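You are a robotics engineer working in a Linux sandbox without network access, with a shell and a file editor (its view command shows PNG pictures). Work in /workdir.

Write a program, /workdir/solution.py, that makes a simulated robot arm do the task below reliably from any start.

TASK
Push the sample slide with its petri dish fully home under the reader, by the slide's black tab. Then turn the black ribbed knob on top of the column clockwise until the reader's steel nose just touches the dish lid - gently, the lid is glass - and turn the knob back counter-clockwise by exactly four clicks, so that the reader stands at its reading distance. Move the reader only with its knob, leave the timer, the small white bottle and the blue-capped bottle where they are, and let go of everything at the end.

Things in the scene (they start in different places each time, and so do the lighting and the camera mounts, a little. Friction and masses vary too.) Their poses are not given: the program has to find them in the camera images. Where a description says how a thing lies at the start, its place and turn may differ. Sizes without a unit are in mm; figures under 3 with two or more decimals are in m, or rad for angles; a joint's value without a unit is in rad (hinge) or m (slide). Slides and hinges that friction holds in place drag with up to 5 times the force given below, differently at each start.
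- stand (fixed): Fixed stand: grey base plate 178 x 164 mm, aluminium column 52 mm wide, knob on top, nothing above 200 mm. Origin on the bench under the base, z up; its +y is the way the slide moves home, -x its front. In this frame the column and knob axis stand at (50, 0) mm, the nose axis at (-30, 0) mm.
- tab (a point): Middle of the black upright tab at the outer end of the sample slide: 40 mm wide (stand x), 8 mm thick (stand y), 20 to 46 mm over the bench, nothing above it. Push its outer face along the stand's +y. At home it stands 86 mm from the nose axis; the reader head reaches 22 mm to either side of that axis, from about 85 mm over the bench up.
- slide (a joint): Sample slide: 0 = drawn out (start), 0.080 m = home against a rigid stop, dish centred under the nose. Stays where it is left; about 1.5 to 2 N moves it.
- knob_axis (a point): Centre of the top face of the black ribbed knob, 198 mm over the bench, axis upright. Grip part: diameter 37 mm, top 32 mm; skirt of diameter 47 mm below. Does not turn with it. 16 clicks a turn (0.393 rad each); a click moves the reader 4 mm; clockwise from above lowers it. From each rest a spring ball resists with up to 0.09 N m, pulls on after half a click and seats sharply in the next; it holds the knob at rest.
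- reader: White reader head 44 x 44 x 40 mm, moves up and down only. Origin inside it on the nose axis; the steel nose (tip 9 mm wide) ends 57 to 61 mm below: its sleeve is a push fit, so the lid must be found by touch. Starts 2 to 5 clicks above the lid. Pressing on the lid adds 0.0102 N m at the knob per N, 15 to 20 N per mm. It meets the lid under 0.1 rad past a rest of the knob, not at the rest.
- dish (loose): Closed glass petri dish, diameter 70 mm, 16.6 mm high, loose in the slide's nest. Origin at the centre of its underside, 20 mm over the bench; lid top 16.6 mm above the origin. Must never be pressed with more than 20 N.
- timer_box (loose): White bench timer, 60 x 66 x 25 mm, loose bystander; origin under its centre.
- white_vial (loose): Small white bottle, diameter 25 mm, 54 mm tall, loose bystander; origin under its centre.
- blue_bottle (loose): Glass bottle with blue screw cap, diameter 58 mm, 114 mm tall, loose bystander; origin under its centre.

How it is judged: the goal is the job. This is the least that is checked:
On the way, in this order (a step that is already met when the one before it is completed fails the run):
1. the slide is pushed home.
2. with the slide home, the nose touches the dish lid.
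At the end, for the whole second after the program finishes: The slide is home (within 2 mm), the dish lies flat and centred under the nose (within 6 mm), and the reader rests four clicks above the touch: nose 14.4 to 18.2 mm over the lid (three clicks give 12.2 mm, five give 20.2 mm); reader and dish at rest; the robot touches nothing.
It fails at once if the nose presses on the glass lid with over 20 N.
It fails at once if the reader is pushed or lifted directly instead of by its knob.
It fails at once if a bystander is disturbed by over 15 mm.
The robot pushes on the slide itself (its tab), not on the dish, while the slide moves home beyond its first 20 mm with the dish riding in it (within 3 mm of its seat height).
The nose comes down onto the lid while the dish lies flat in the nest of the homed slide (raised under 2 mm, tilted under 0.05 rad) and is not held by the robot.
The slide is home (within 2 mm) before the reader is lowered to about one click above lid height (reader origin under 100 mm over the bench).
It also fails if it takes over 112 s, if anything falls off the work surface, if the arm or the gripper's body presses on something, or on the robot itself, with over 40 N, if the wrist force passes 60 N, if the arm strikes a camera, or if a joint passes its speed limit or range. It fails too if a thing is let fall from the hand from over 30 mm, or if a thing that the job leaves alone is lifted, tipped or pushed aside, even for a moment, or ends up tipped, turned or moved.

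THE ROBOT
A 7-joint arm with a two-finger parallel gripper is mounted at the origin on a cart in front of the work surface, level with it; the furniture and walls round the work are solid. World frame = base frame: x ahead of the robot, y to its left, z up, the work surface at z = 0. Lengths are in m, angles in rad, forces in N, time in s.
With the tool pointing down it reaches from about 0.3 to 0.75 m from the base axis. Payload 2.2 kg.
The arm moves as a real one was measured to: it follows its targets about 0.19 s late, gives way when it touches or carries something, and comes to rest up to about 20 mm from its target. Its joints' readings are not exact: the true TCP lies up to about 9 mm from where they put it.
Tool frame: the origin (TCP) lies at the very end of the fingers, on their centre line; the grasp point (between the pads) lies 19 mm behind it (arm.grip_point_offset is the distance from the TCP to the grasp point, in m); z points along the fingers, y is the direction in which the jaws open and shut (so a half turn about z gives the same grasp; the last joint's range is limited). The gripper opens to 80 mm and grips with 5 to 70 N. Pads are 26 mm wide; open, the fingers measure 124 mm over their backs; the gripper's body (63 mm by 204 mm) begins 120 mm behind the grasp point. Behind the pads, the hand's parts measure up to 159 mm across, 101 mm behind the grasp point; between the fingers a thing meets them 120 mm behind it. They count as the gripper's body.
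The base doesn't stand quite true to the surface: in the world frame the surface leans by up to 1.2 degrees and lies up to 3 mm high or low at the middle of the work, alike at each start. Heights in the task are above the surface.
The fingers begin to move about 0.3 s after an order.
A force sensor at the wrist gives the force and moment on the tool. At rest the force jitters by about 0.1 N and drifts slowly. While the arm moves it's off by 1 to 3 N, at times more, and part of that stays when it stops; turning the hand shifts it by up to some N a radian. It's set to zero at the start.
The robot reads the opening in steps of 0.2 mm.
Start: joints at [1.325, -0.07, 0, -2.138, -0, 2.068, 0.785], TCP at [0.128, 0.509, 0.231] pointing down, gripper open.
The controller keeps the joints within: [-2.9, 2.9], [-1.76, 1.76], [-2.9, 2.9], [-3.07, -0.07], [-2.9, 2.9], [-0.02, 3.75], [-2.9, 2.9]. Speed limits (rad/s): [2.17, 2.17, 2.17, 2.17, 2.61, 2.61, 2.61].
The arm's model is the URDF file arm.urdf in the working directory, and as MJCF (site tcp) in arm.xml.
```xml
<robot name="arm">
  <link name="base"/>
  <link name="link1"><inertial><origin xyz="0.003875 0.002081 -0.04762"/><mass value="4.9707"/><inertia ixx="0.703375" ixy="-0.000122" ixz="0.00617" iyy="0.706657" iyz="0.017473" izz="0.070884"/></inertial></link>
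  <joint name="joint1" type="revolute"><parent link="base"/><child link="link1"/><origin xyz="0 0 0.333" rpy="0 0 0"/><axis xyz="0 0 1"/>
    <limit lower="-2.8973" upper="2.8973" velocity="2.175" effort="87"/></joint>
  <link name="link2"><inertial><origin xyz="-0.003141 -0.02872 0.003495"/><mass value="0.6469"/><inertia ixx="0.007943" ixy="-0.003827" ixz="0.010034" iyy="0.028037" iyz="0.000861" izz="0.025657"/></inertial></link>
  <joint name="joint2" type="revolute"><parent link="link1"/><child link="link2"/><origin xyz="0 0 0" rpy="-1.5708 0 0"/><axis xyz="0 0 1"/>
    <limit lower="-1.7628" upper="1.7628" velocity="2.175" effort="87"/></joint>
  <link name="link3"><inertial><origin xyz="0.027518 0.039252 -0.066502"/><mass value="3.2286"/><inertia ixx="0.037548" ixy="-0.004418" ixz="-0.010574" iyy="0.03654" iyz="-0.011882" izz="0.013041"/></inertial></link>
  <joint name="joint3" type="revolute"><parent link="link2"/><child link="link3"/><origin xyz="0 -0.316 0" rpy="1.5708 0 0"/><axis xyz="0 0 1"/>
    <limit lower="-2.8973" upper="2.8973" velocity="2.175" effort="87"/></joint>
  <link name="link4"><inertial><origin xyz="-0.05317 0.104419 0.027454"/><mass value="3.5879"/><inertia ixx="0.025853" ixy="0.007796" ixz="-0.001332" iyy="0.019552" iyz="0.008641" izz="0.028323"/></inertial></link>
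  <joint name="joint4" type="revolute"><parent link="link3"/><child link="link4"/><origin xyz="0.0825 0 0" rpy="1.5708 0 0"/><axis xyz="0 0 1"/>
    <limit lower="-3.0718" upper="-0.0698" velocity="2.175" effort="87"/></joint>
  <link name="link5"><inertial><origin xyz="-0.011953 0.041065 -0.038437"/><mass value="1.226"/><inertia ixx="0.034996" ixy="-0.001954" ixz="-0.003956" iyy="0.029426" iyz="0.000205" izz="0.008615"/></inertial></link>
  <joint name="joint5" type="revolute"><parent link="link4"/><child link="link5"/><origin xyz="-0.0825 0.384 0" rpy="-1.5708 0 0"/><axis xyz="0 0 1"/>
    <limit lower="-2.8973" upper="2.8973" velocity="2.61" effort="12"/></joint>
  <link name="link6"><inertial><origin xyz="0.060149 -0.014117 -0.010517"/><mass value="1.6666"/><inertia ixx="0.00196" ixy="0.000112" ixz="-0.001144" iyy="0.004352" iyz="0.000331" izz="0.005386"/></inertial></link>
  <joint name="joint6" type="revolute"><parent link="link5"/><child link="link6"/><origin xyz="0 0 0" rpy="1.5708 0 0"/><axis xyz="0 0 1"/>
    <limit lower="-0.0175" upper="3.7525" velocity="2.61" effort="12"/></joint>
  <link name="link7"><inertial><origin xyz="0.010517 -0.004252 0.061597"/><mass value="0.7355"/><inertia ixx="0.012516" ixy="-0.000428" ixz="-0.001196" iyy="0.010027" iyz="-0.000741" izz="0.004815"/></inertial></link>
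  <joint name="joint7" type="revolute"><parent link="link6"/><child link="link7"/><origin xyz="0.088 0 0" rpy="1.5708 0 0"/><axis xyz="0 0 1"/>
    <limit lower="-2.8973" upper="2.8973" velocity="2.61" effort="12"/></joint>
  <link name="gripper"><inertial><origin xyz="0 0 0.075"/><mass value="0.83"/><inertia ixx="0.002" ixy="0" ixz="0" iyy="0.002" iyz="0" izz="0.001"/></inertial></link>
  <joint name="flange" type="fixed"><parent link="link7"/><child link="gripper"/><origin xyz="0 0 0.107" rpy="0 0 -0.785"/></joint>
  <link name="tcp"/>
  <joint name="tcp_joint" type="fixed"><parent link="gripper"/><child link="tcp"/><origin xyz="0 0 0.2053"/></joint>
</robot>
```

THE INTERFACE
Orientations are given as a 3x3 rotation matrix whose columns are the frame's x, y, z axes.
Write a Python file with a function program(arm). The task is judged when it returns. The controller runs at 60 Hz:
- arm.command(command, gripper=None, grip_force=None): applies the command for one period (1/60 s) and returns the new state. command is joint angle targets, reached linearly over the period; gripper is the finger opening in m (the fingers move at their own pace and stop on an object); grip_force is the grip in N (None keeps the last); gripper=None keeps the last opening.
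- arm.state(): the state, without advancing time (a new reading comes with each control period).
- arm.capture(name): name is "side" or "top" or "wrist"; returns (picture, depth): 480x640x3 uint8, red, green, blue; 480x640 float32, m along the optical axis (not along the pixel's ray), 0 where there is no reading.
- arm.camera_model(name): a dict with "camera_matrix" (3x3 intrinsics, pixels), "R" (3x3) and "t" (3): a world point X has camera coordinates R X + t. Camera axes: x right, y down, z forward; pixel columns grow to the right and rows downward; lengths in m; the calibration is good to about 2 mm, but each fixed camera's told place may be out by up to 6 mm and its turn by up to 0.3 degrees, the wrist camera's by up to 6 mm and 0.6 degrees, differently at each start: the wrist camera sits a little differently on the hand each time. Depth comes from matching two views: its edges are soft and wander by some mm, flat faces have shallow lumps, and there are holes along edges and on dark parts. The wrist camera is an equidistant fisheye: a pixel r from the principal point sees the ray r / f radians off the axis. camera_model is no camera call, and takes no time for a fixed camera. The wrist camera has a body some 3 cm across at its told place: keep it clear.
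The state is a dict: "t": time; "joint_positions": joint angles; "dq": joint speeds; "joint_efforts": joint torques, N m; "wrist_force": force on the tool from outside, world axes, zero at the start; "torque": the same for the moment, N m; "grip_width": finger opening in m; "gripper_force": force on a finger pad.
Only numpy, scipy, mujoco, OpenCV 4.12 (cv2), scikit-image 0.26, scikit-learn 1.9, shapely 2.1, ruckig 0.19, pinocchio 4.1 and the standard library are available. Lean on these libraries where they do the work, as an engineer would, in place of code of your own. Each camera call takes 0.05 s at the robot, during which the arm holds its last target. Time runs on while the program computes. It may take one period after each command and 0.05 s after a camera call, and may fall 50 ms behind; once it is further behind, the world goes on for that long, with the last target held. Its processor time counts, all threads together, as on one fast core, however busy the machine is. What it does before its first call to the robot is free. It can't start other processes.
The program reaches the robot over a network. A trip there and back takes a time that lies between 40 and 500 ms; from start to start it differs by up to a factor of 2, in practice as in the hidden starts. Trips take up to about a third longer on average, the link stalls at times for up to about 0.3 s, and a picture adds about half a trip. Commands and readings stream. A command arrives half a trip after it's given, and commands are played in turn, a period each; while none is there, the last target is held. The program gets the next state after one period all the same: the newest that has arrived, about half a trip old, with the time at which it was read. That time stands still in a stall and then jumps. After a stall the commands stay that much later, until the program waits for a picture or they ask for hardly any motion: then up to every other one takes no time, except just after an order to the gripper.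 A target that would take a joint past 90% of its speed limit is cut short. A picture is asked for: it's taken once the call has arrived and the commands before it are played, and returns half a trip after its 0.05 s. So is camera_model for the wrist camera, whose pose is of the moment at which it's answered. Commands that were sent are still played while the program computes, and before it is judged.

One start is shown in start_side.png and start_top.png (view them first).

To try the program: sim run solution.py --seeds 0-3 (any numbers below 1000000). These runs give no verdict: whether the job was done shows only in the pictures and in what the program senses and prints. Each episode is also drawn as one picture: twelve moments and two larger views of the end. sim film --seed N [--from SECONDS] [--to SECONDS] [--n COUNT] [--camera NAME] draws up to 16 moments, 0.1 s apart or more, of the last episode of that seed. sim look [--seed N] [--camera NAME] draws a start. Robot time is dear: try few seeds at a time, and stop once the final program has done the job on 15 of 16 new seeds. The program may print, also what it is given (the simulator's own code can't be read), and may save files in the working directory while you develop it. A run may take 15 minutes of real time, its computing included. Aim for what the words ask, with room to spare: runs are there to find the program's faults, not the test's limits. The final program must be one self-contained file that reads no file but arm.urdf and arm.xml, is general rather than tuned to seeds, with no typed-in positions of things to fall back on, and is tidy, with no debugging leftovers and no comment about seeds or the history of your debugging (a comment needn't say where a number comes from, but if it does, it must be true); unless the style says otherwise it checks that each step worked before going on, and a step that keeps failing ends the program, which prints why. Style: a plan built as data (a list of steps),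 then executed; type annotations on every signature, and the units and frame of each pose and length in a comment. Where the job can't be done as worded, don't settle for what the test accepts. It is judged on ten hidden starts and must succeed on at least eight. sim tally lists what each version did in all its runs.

View /workdir/start_side.png

View /workdir/start_top.png

```bash
cd /workdir; ls -la; cat arm.xml; sim --help; sim run --help; nproc
```

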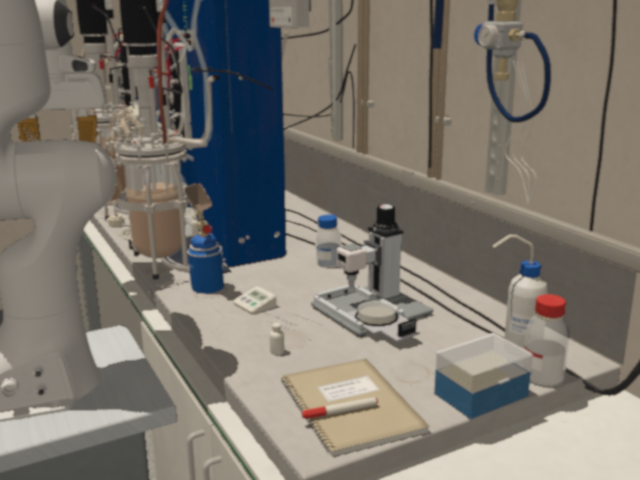

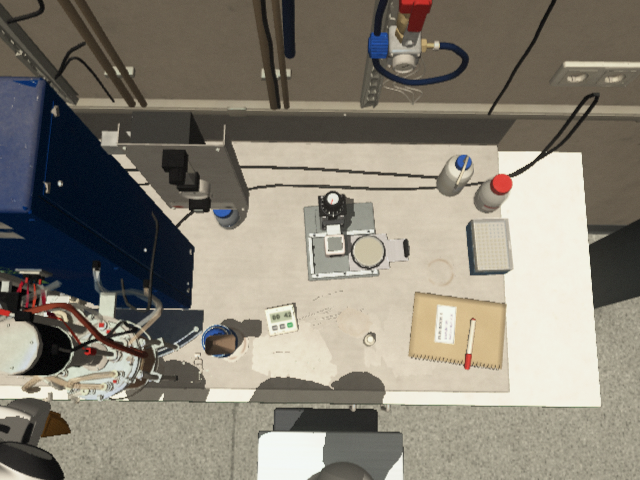

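```text
total 796
drwxr-xr-x  3 agent agent   4096 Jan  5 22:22 .
drwxr-xr-x 23 root  root    4096 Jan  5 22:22 ..
-rw-r--r--  1 agent agent   3568 Jan  1  1970 arm.urdf
-rw-r--r--  1 agent agent   2537 Jan  1  1970 arm.xml
drwxr-xr-x  2 agent agent   4096 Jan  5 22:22 pics
-rw-r--r--  1 agent agent 322324 Jan  1  1970 start_side.png
-rw-r--r--  1 agent agent 467418 Jan  1  1970 start_top.png
<mujoco model="arm">
  <compiler angle="radian" eulerseq="XYZ"/>
  <worldbody>
    <body name="link1" pos="0 0 0.333" euler="0 0 0">
      <joint name="joint1" axis="0 0 1" range="-2.8973 2.8973" armature="0.161"/>
      <inertial pos="0.003875 0.002081 -0.04762" mass="4.9707" fullinertia="0.703375 0.706657 0.070884 -0.000122 0.00617 0.017473"/>
      <body name="link2" pos="0 0 0" euler="-1.5708 0 0">
        <joint name="joint2" axis="0 0 1" range="-1.7628 1.7628" armature="0.236"/>
        <inertial pos="-0.003141 -0.02872 0.003495" mass="0.6469" fullinertia="0.007943 0.028037 0.025657 -0.003827 0.010034 0.000861"/>
        <body name="link3" pos="0 -0.316 0" euler="1.5708 0 0">
          <joint name="joint3" axis="0 0 1" range="-2.8973 2.8973" armature="0.154"/>
          <inertial pos="0.027518 0.039252 -0.066502" mass="3.2286" fullinertia="0.037548 0.03654 0.013041 -0.004418 -0.010574 -0.011882"/>
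          <body name="link4" pos="0.0825 0 0" euler="1.5708 0 0">
            <joint name="joint4" axis="0 0 1" range="-3.0718 -0.0698" armature="0.104"/>
            <inertial pos="-0.05317 0.104419 0.027454" mass="3.5879" fullinertia="0.025853 0.019552 0.028323 0.007796 -0.001332 0.008641"/>
            <body name="link5" pos="-0.0825 0.384 0" euler="-1.5708 0 0">
              <joint name="joint5" axis="0 0 1" range="-2.8973 2.8973" armature="0.0567"/>
              <inertial pos="-0.011953 0.041065 -0.038437" mass="1.226" fullinertia="0.034996 0.029426 0.008615 -0.001954 -0.003956 0.000205"/>
              <body name="link6" pos="0 0 0" euler="1.5708 0 0">
                <joint name="joint6" axis="0 0 1" range="-0.0175 3.7525" armature="0.0485"/>
                <inertial pos="0.060149 -0.014117 -0.010517" mass="1.6666" fullinertia="0.00196 0.004352 0.005386 0.000112 -0.001144 0.000331"/>
                <body name="link7" pos="0.088 0 0" euler="1.5708 0 0">
                  <joint name="joint7" axis="0 0 1" range="-2.8973 2.8973" armature="0.033"/>
                  <inertial pos="0.010517 -0.004252 0.061597" mass="0.7355" fullinertia="0.012516 0.010027 0.004815 -0.000428 -0.001196 -0.000741"/>
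                  <body name="gripper" pos="0 0 0.107" euler="0 0 -0.785">
                    <inertial pos="0 0 0.075" mass="0.83" diaginertia="0.002 0.002 0.001"/>
                    <site name="tcp" pos="0 0 0.2053"/>
                  </body>
                </body>
              </body>
            </body>
          </body>
        </body>
      </body>
    </body>
  </worldbody>
</mujoco>usage: sim [-h] {run,look,film,tally} ...

positional arguments:
  {run,look,film,tally}

options:
  -h, --help            show this help message and exit
usage: sim run [-h] [--seeds SEEDS] [--film] program

positional arguments:
  program

options:
  -h, --help     show this help message and exit
  --seeds SEEDS
  --film
4
```

```bash
cd /workdir; mkdir -p dev; cat > dev/grab.py <<'E'
import numpy as np, pickle, time
def program(arm):
    d={}
    print(arm.state(), arm.grip_point_offset)
    for n in ["top","side","wrist"]:
        im,dp=arm.capture(n); m=arm.camera_model(n); d[n]=(im,dp,m); print(n,m,arm.state()['t'])
    d['s']=arm.state()
    pickle.dump(d,open('/workdir/dev/g_%d.pkl'%(abs(d['top'][2]['t'][0])*1e7),'wb'))
E
time sim run dev/grab.py --seeds 0-3; ls dev pics; sim look --help; sim film --help
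```

```text
seed 0: ran (2.65 s)
  peaks (forces smoothed over 0.04 s; joint_speed as a share of its limit): {'wrist_N': 0.06, 'joint_speed': 0.0}
  printed:
    {'t': 0.0, 'joint_positions': array([ 1.32499901e+00, -6.56252143e-02,  2.35290044e-06, -2.13745925e+00,
           -7.83196221e-07,  2.06804627e+00,  7.85002334e-01]), 'dq': array([-6.64478736e-04, -1.98965796e-04, -3.83306408e-04,  3.70041495e-05,
            4.67020313e-04,  6.79546175e-04,  9.04081967e-05]), 'joint_efforts': array([  0.11712651, -28.43363039,   0.08151623,  23.05549949,
             0.57303873,   2.51319611,  -0.0747252 ]), 'wrist_force': array([0., 0., 0.]), 'torque': array([-0.00177949, -0.00115104, -0.00267663]), 'gripper_force': 0.0, 'grip_width': 0.080445} 0.0189
    top {'camera_matrix': array([[624.86137717,   0.        , 318.31078059],
           [  0.        , 624.86137717, 250.06582511],
           [  0.        ,   0.        ,   1.        ]]), 'R': array([[-0.00454054, -0.99992736,  0.01116499],
           [-0.97849598,  0.00214022, -0.20625479],
           [ 0.20621591, -0.0118614 , -0.97843462]]), 't': array([0.04215374, 0.55082452, 1.33915293])} 0.2583
    side {'camera_matrix': array([[698.01059612,   0.        , 325.89341761],
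           [  0.        , 698.01059612, 234.34536918],
           [  0.        ,   0.        ,   1.        ]]), 'R': array([[ 0.85201113, -0.52331193, -0.01488831],
           [-0.19180922, -0.28557341, -0.93896595],
           [ 0.48712038,  0.80286515, -0.34368777]]), 't': array([-0.43126726,  0.23323078,  1.09653185])} 0.6417
    wrist {'camera_matrix': array([[371.64829954,   0.        , 322.98529298],
           [  0.        , 371.64829954, 234.54432413],
           [  0.        ,   0.        ,   1.        ]]), 'R': array([[ 0.9701965 , -0.24231753, -0.00098061],
           [-0.23205703, -0.93026527,  0.28417611],
           [-0.06977308, -0.27547911, -0.9587716 ]]), 't': array([0.01539936, 0.46687823, 0.57194694])} 1.2417
seed 1: ran (2.53 s)
  peaks (forces smoothed over 0.04 s; joint_speed as a share of its limit): {'wrist_N': 0.06, 'joint_speed': 0.0}
  printed:
    {'t': 0.0, 'joint_positions': array([ 1.32500050e+00, -6.56238549e-02,  2.84197894e-07, -2.13746072e+00,
           -3.64160142e-07,  2.06805019e+00,  7.84999402e-01]), 'dq': array([-5.75743350e-04,  2.63903130e-05,  7.74419043e-04,  5.61958341e-04,
            5.43191366e-04,  2.18940246e-04,  2.64256992e-04]), 'joint_efforts': array([  0.11812576, -28.42619504,   0.08509067,  23.06435045,
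             0.57966205,   2.5160518 ,  -0.07484162]), 'wrist_force': array([0., 0., 0.]), 'torque': array([ 0.00264132, -0.00604323,  0.00178795]), 'gripper_force': 0.0, 'grip_width': 0.080445} 0.0189
    top {'camera_matrix': array([[624.86137717,   0.        , 318.31078059],
           [  0.        , 624.86137717, 250.06582511],
           [  0.        ,   0.        ,   1.        ]]), 'R': array([[-0.01903013, -0.99972882,  0.01342153],
           [-0.98307908,  0.01626367, -0.18245824],
           [ 0.18219048, -0.01666663, -0.98312199]]), 't': array([0.03206338, 0.51652094, 1.34797582])} 0.2333
    side {'camera_matrix': array([[698.01059612,   0.        , 325.89341761],
           [  0.        , 698.01059612, 234.34536918],
           [  0.        ,   0.        ,   1.        ]]), 'R': array([[ 0.85745159, -0.51455829, -0.00255575],
           [-0.19523616, -0.32073492, -0.92682898],
           [ 0.47608781,  0.79520996, -0.37547505]]), 't': array([-0.44105518,  0.21570316,  1.10217109])} 0.5833
    wrist {'camera_matrix': array([[371.64829954,   0.        , 322.98529298],
           [  0.        , 371.64829954, 234.54432413],
           [  0.        ,   0.        ,   1.        ]]), 'R': array([[ 0.97019649, -0.24231758, -0.00098056],
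           [-0.23205711, -0.93026532,  0.28417587],
           [-0.06977299, -0.27547889, -0.95877167]]), 't': array([0.01538891, 0.46687919, 0.57193928])} 1.15
seed 2: ran (2.45 s)
  peaks (forces smoothed over 0.04 s; joint_speed as a share of its limit): {'wrist_N': 0.06, 'joint_speed': 0.0}
  printed:
    {'t': 0.0, 'joint_positions': array([ 1.32500249e+00, -6.56238041e-02,  1.23824666e-06, -2.13745938e+00,
           -1.97803990e-06,  2.06805138e+00,  7.85000390e-01]), 'dq': array([ 3.20605442e-04,  2.68501659e-04,  4.82898584e-04, -4.05382141e-04,
            4.68282166e-04, -9.06841544e-05,  7.66812847e-05]), 'joint_efforts': array([  0.11699238, -28.43301985,   0.07397795,  23.05541839,
             0.57507572,   2.51370073,  -0.08276771]), 'wrist_force': array([0., 0., 0.]), 'torque': array([ 0.00066521,  0.00347043, -0.00189013]), 'gripper_force': 0.0, 'grip_width': 0.080445} 0.0189
    top {'camera_matrix': array([[624.86137717,   0.        , 318.31078059],
           [  0.        , 624.86137717, 250.06582511],
           [  0.        ,   0.        ,   1.        ]]), 'R': array([[-0.0288938 , -0.9995814 ,  0.00147298],
           [-0.97911054,  0.0280053 , -0.20139079],
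           [ 0.20126524, -0.00726116, -0.97950987]]), 't': array([0.04393534, 0.53432134, 1.3684472 ])} 0.2667
    side {'camera_matrix': array([[698.01059612,   0.        , 325.89341761],
           [  0.        , 698.01059612, 234.34536918],
           [  0.        ,   0.        ,   1.        ]]), 'R': array([[ 0.86075491, -0.5089024 , -0.01092403],
           [-0.18222079, -0.2880267 , -0.94012563],
           [ 0.47528578,  0.81120834, -0.34065299]]), 't': array([-0.43676514,  0.25393465,  1.09736781])} 0.575
    wrist {'camera_matrix': array([[371.64829954,   0.        , 322.98529298],
           [  0.        , 371.64829954, 234.54432413],
           [  0.        ,   0.        ,   1.        ]]), 'R': array([[ 0.97019656, -0.2423173 , -0.00098053],
           [-0.23205684, -0.93026537,  0.28417594],
           [-0.0697729 , -0.27547898, -0.95877165]]), 't': array([0.01537924, 0.46689542, 0.57193328])} 1.0667
seed 3: ran (2.73 s)
  peaks (forces smoothed over 0.04 s; joint_speed as a share of its limit): {'wrist_N': 0.06, 'joint_speed': 0.0}
  printed:
    {'t': 0.0, 'joint_positions': array([ 1.32500106e+00, -6.56240710e-02, -2.43342540e-07, -2.13745955e+00,
            1.63230937e-06,  2.06804941e+00,  7.85000858e-01]), 'dq': array([ 3.85704027e-06,  3.88263572e-04, -5.04624641e-07, -2.64096797e-04,
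            1.74292897e-04, -6.10883946e-04, -2.45189467e-06]), 'joint_efforts': array([  0.1245412 , -28.42984469,   0.07785986,  23.04862803,
             0.57488242,   2.5180164 ,  -0.07328983]), 'wrist_force': array([0., 0., 0.]), 'torque': array([-0.00175792, -0.00244382, -0.00373703]), 'gripper_force': 0.0, 'grip_width': 0.080445} 0.0189
    top {'camera_matrix': array([[624.86137717,   0.        , 318.31078059],
           [  0.        , 624.86137717, 250.06582511],
           [  0.        ,   0.        ,   1.        ]]), 'R': array([[-0.01228851, -0.99991209,  0.00498057],
           [-0.9818859 ,  0.01112483, -0.18914631],
           [ 0.18907427, -0.00721467, -0.98193629]]), 't': array([0.03446963, 0.53197635, 1.36715295])} 0.275
    side {'camera_matrix': array([[698.01059612,   0.        , 325.89341761],
           [  0.        , 698.01059612, 234.34536918],
           [  0.        ,   0.        ,   1.        ]]), 'R': array([[ 0.86187314, -0.50582186,  0.03631712],
           [-0.15195598, -0.32591425, -0.93310733],
           [ 0.48382235,  0.79870154, -0.3577594 ]]), 't': array([-0.44344602,  0.20587702,  1.10755867])} 0.7083
    wrist {'camera_matrix': array([[371.64829954,   0.        , 322.98529298],
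           [  0.        , 371.64829954, 234.54432413],
           [  0.        ,   0.        ,   1.        ]]), 'R': array([[ 0.97019645, -0.24231776, -0.00098076],
           [-0.23205721, -0.93026523,  0.28417609],
           [-0.06977328, -0.27547904, -0.9587716 ]]), 't': array([0.01539386, 0.46688112, 0.57194305])} 1.3167
4 run
dev:
g_320633.pkl
g_344696.pkl
g_421537.pkl
g_439353.pkl
grab.py

pics:
usage: sim look [-h] [--seed SEED] [--camera CAMERA]

options:
  -h, --help       show this help message and exit
  --seed SEED
  --camera CAMERA
usage: sim film [-h] [--seed SEED] [--from START] [--to STOP] [--n N]
                [--camera CAMERA]

options:
  -h, --help       show this help message and exit
  --seed SEED
  --from START
  --to STOP
  --n N
  --camera CAMERA

real	0m12.822s
user	0m0.039s
sys	0m0.010s
```

```bash
cd /workdir; cat > dev/v.py <<'E'
import pickle,glob,numpy as np,cv2
rows=[]
for f in sorted(glob.glob('dev/g_*.pkl')):
    d=pickle.load(open(f,'rb'))
    im,dp,m=d['top'];K=m['camera_matrix']
    v,u=np.mgrid[:480,:640]
    P=np.stack([(u-K[0,2])/K[0,0]*dp,(v-K[1,2])/K[1,1]*dp,dp],-1)
    W=(P-m['t'])@m['R']
    z=cv2.applyColorMap(np.clip((W[...,2]+.02)/.25*255,0,255).astype('u1'),cv2.COLORMAP_TURBO);z[dp==0]=0
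    s=(slice(140,380),slice(190,510))
    rows.append(np.hstack([cv2.resize(a,None,fx=2,fy=2,interpolation=cv2.INTER_NEAREST) for a in (im[s][...,::-1],z[s],d['side'][0][170:410,200:520,::-1])]))
cv2.imwrite('dev/a.png',np.vstack(rows))
cv2.imwrite('dev/b.png',d['wrist'][0][...,::-1])
E
python3 dev/v.py
```

View /workdir/dev/a.png

View /workdir/dev/b.png

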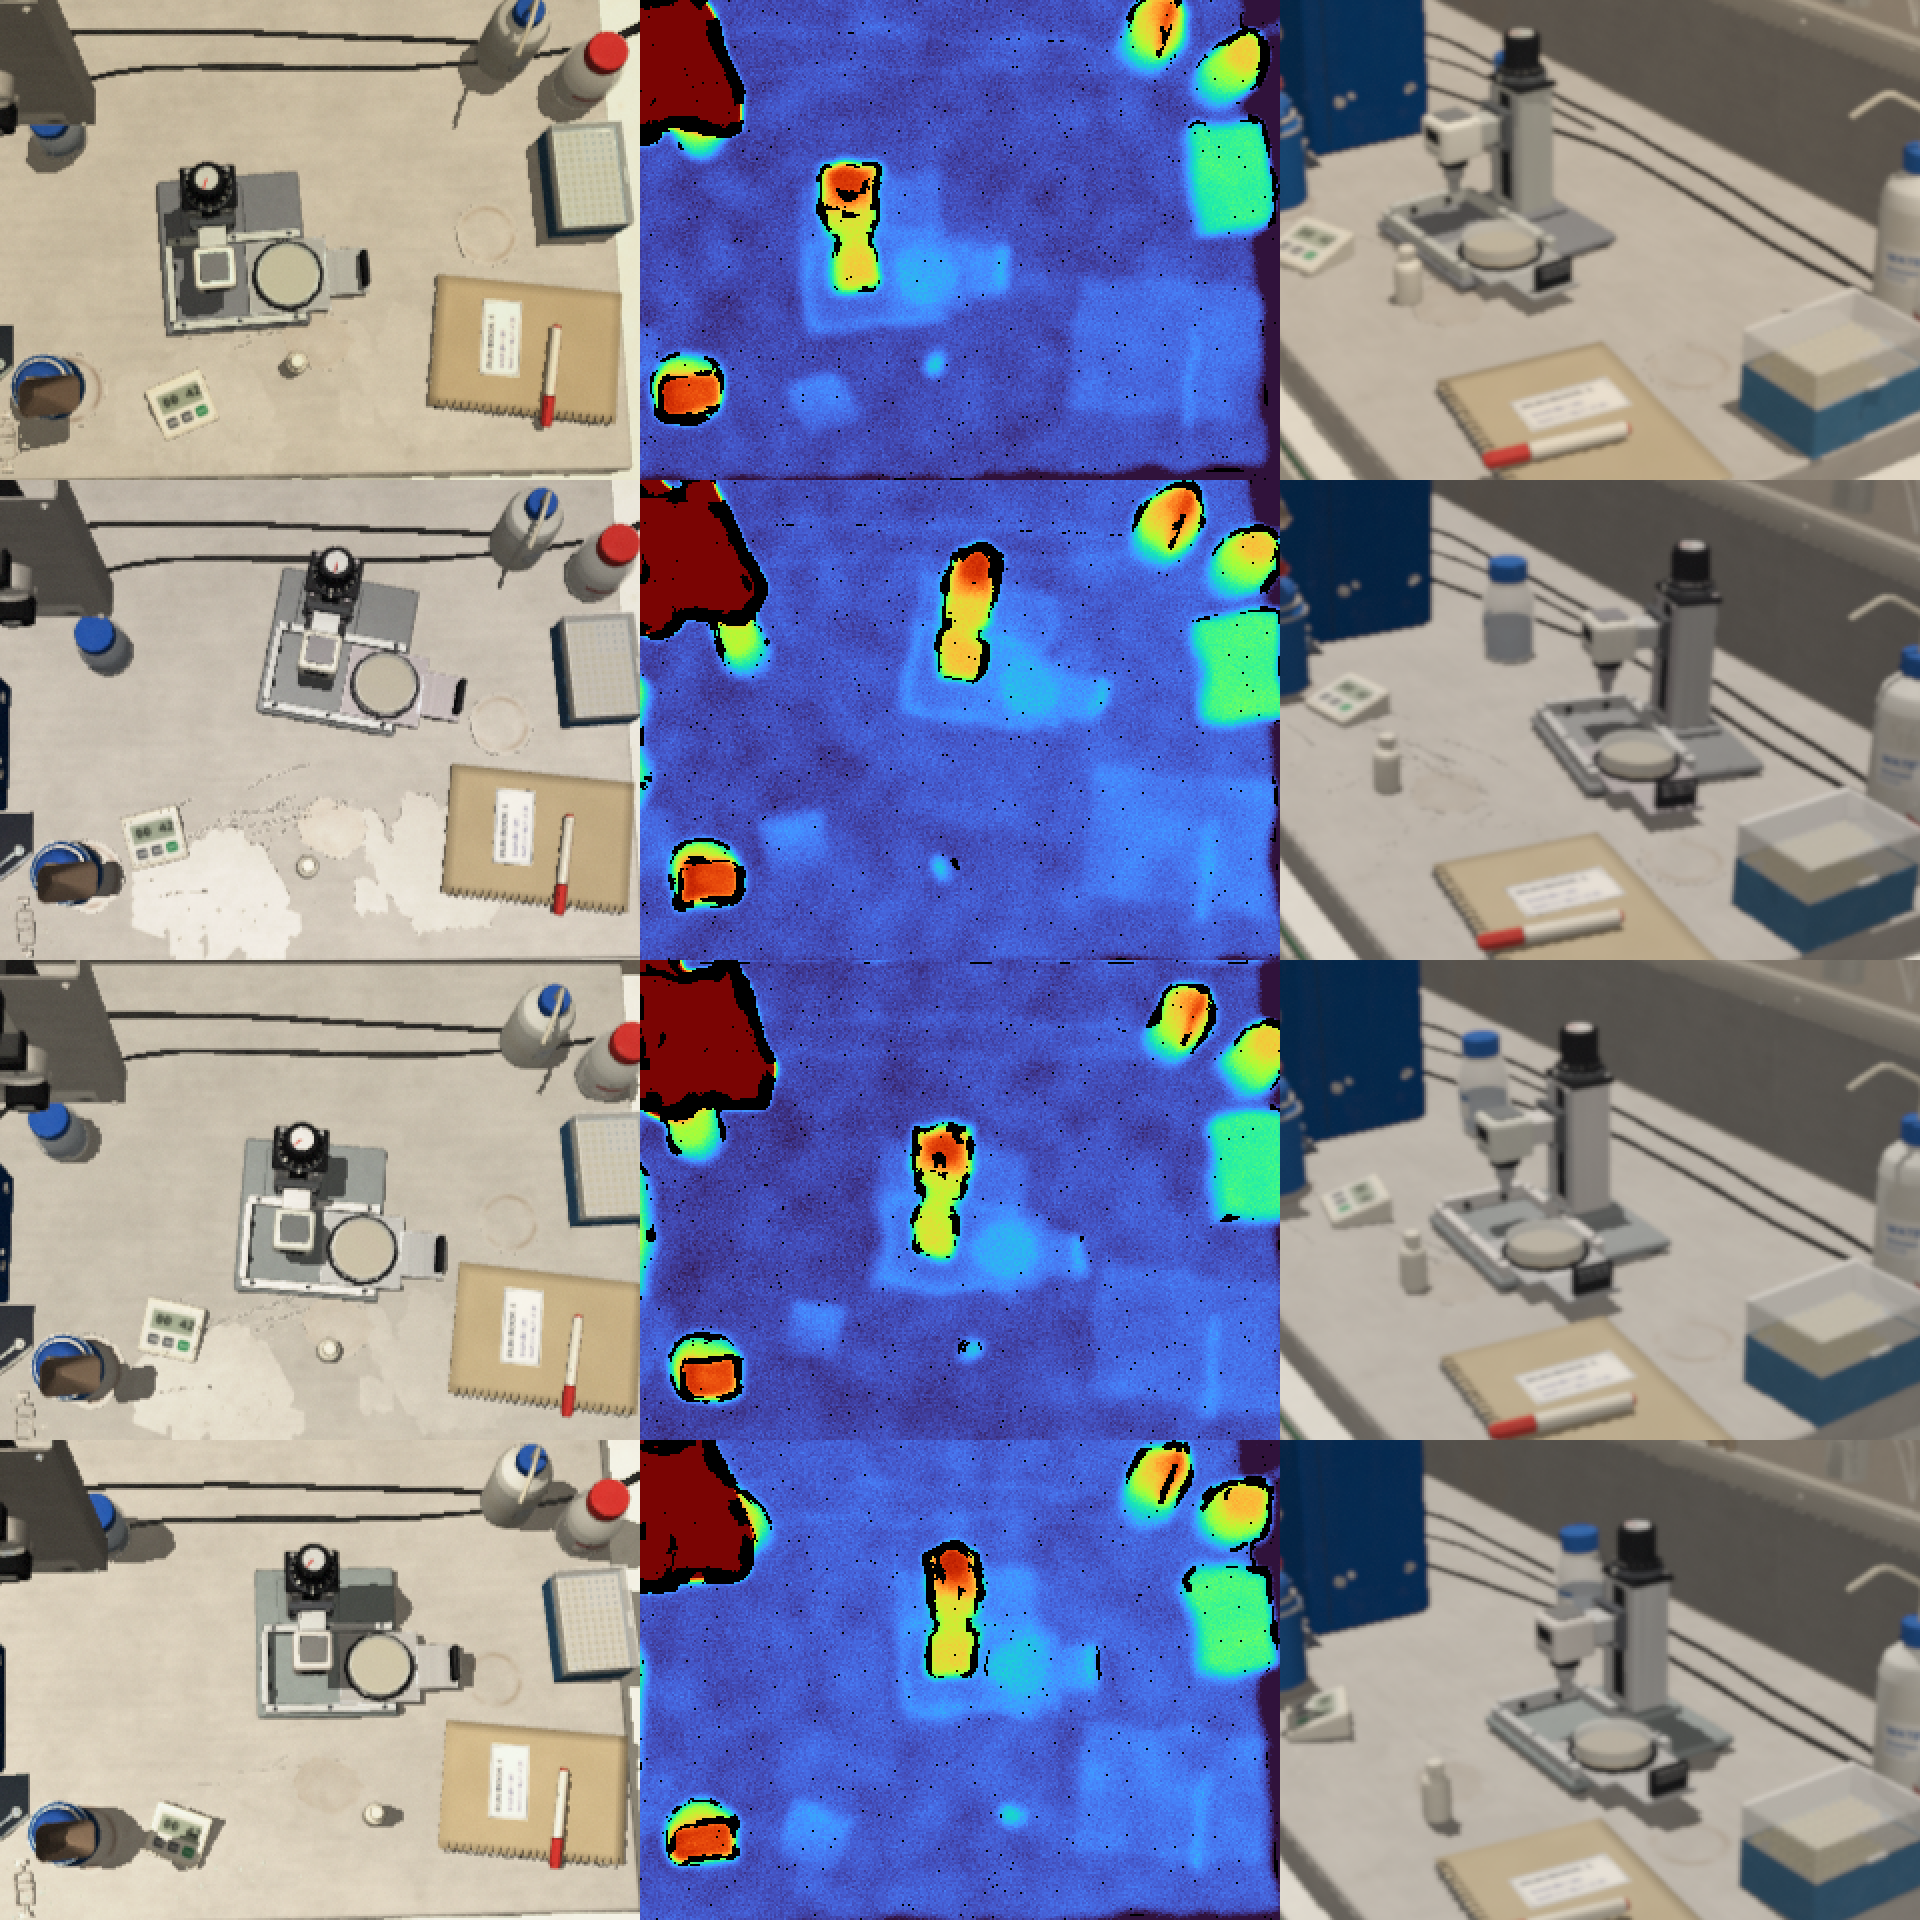

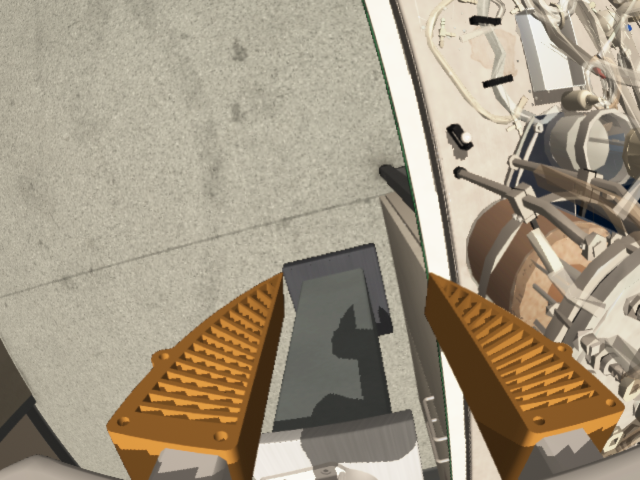

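```bash
cd /workdir; cat > dev/h.py <<'E'
import pickle,glob,numpy as np,cv2,mujoco
H=np.full((400,480),-1.)
for f in sorted(glob.glob('dev/g_*.pkl')):
  d=pickle.load(open(f,'rb'))
  for n in ['top','side']:
    im,dp,m=d[n];K=m['camera_matrix']
    print(n,-m['R'].T@m['t'])
    v,u=np.mgrid[:480,:640]
    P=np.stack([(u-K[0,2])/K[0,0]*dp,(v-K[1,2])/K[1,1]*dp,dp],-1)
    W=((P-m['t'])@m['R'])[dp>0]
    i=((1.0-W[:,0])/.003).astype(int);j=((.8-W[:,1])/.003).astype(int);k=(i>=0)&(i<400)&(j>=0)&(j<480)
    np.maximum.at(H,(i[k],j[k]),W[k,2])
z=cv2.applyColorMap(np.clip(H/.8*255,0,255).astype('u1'),cv2.COLORMAP_TURBO);z[H==-1]=0
z=cv2.resize(z,None,fx=3,fy=3,interpolation=0)
for x in np.arange(-.1,1,.1): cv2.line(z,(0,int((1-x)*1000)),(1440,int((1-x)*1000)),(200,200,200));cv2.putText(z,'%.1f'%x,(0,int((1-x)*1000)),0,.6,(255,255,255),2)
for y in np.arange(-.6,.8,.1): cv2.line(z,(int((.8-y)*1000),0),(int((.8-y)*1000),1200),(200,200,200));cv2.putText(z,'%.1f'%y,(int((.8-y)*1000),20),0,.6,(255,255,255),2)
for k in range(9):
    c=cv2.applyColorMap(np.array([[min(255,k*32)]],'u1'),cv2.COLORMAP_TURBO)[0,0].tolist();cv2.rectangle(z,(k*80+500,1160),(k*80+580,1200),c,-1);cv2.putText(z,'%.1f'%(k/10),(k*80+510,1190),0,.6,(255,255,255),2)
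cv2.imwrite('dev/a.png',z)
M=mujoco.MjModel.from_xml_path('arm.xml');D=mujoco.MjData(M);D.qpos[:]=d['s']['joint_positions'];mujoco.mj_forward(M,D)
R=D.site_xmat[0].reshape(3,3);p=D.site_xpos[0];m=d['wrist'][2]
print(R,p);print('cam in tool',R.T@(-m['R'].T@m['t']-p),R.T@m['R'].T)
E
python3 dev/h.py; python3 -c "import matplotlib; print(matplotlib.__version__)"
```

View /workdir/dev/a.png

```text
top [0.26280274 0.04612038 1.41903784]
side [-0.1044337  -1.03422249  0.61263046]
top [0.26427021 0.03841202 1.44290678]
side [-0.12238318 -1.04181525  0.60444956]
top [0.26301633 0.05685602 1.42341314]
side [-0.12196269 -1.03945     0.58943952]
top [0.24900827 0.03888963 1.44795021]
side [-0.09934341 -1.03932478  0.60778086]
[[ 2.43324461e-01  9.69944507e-01 -9.26875589e-04]
 [ 9.69937558e-01 -2.43326226e-01 -3.67160652e-03]
 [-3.78678771e-03 -5.61976909e-06 -9.99992830e-01]] [0.12770523 0.50907092 0.22900854]
cam in tool [ 0.08460806 -0.01560392 -0.18700115] [[ 1.04361713e-03 -9.59840540e-01 -2.80544201e-01]
 [ 9.99998984e-01  1.27410431e-03 -6.39189453e-04]
 [ 9.70962525e-04 -2.80543249e-01  9.59840894e-01]]
Traceback (most recent call last):
  File "<string>", line 1, in <module>
    import matplotlib; print(matplotlib.__version__)
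    ^^^^^^^^^^^^^^^^^
ModuleNotFoundError: No module named 'matplotlib'
```

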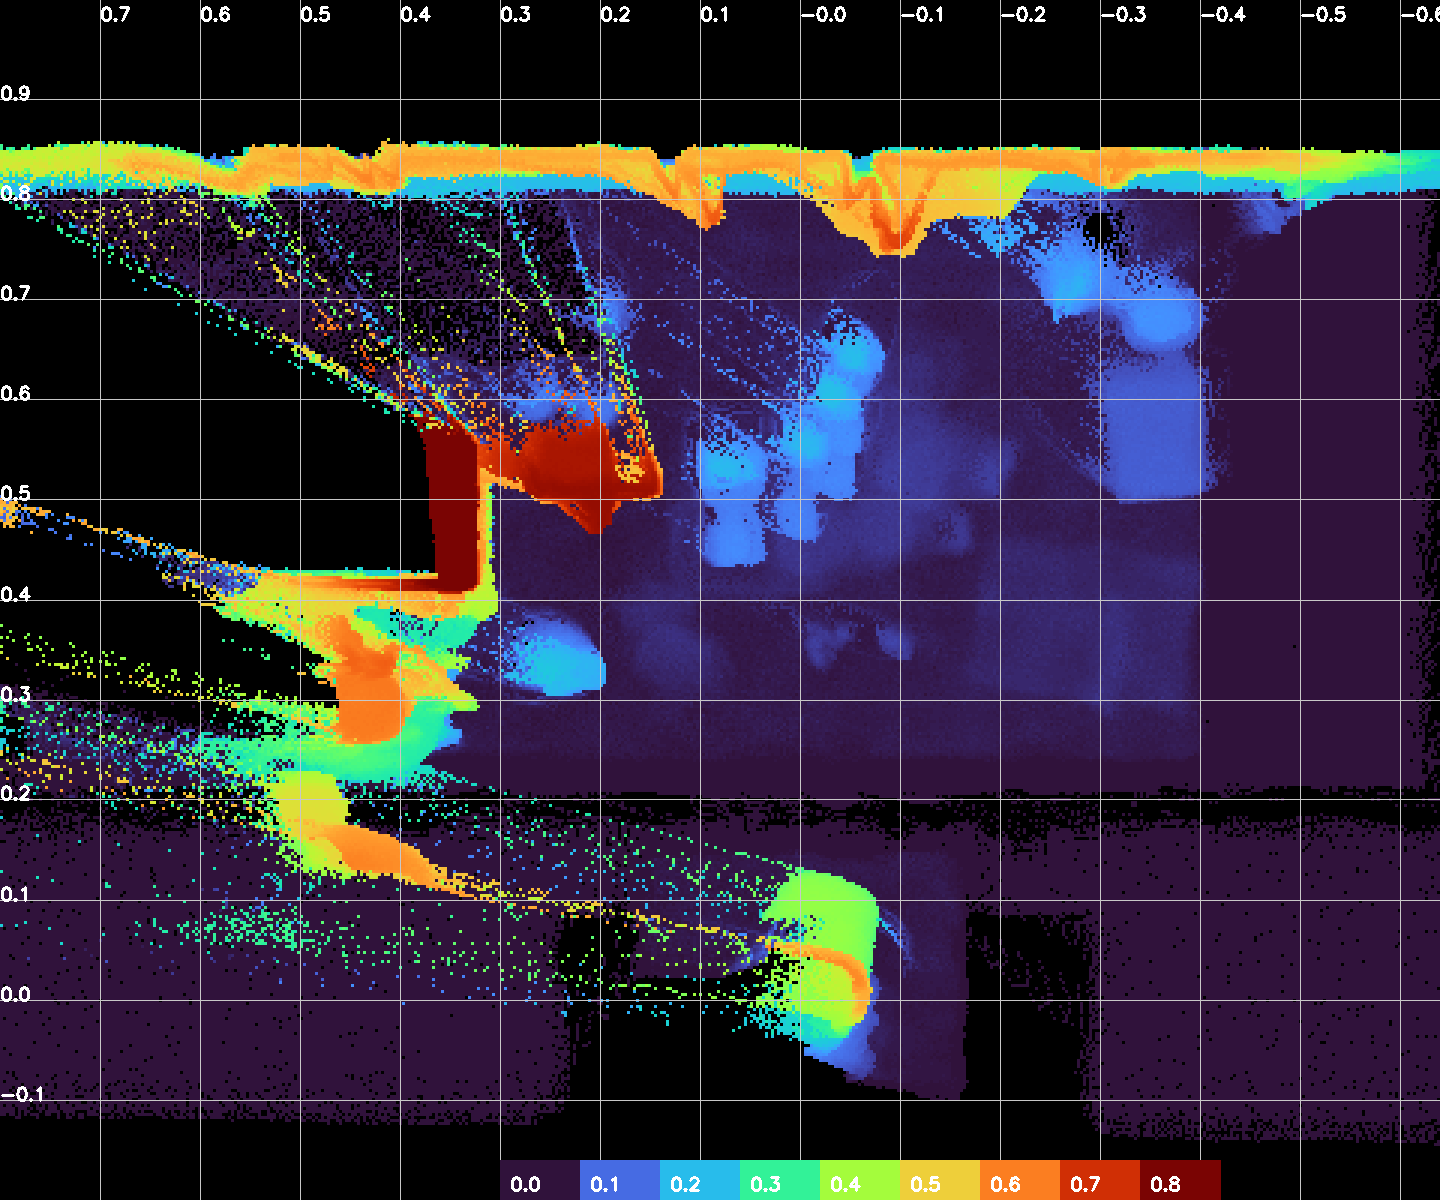

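```bash
cd /workdir; for s in $(seq 4 23); do sim look --seed $s --camera top; done | tail -3; ls pics | head -30; python3 - <<'E'
import pickle,glob,numpy as np
d=pickle.load(open(sorted(glob.glob('dev/g_*.pkl'))[0],'rb'))
for n in ['side','top']:
    im,dp,m=d[n];K=m['camera_matrix'];v,u=np.mgrid[:480,:640]
    P=np.stack([(u-K[0,2])/K[0,0]*dp,(v-K[1,2])/K[1,1]*dp,dp],-1)
    W=((P-m['t'])@m['R'])[dp>0]
    k=(W[:,0]>.44)&(W[:,0]<.65)&(W[:,1]>.1)&(W[:,1]<.25)&(W[:,2]>.3)
    print(np.percentile(W[k],[0,1,5,50,99],axis=0))
E
```

```text
picture: /workdir/pics/look_18.png
picture: /workdir/pics/look_19.png
picture: /workdir/pics/look_20.png
look_1.png
look_10.png
look_11.png
look_12.png
look_13.png
look_14.png
look_15.png
look_16.png
look_17.png
look_18.png
look_19.png
look_2.png
look_20.png
look_3.png
look_4.png
look_5.png
look_6.png
look_7.png
look_8.png
look_9.png
[[0.50982457 0.14688825 0.51775122]
 [0.51037136 0.1512747  0.51791233]
 [0.51147126 0.15663842 0.52047966]
 [0.52610573 0.20744317 0.52652766]
 [0.55914794 0.2488893  0.53122994]]
[[0.46676654 0.14751886 0.31009257]
 [0.47104802 0.14918621 0.51578837]
 [0.48162735 0.15177828 0.56868637]
 [0.5040239  0.19864711 0.72744341]
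 [0.56433459 0.24907049 0.77100969]]
```

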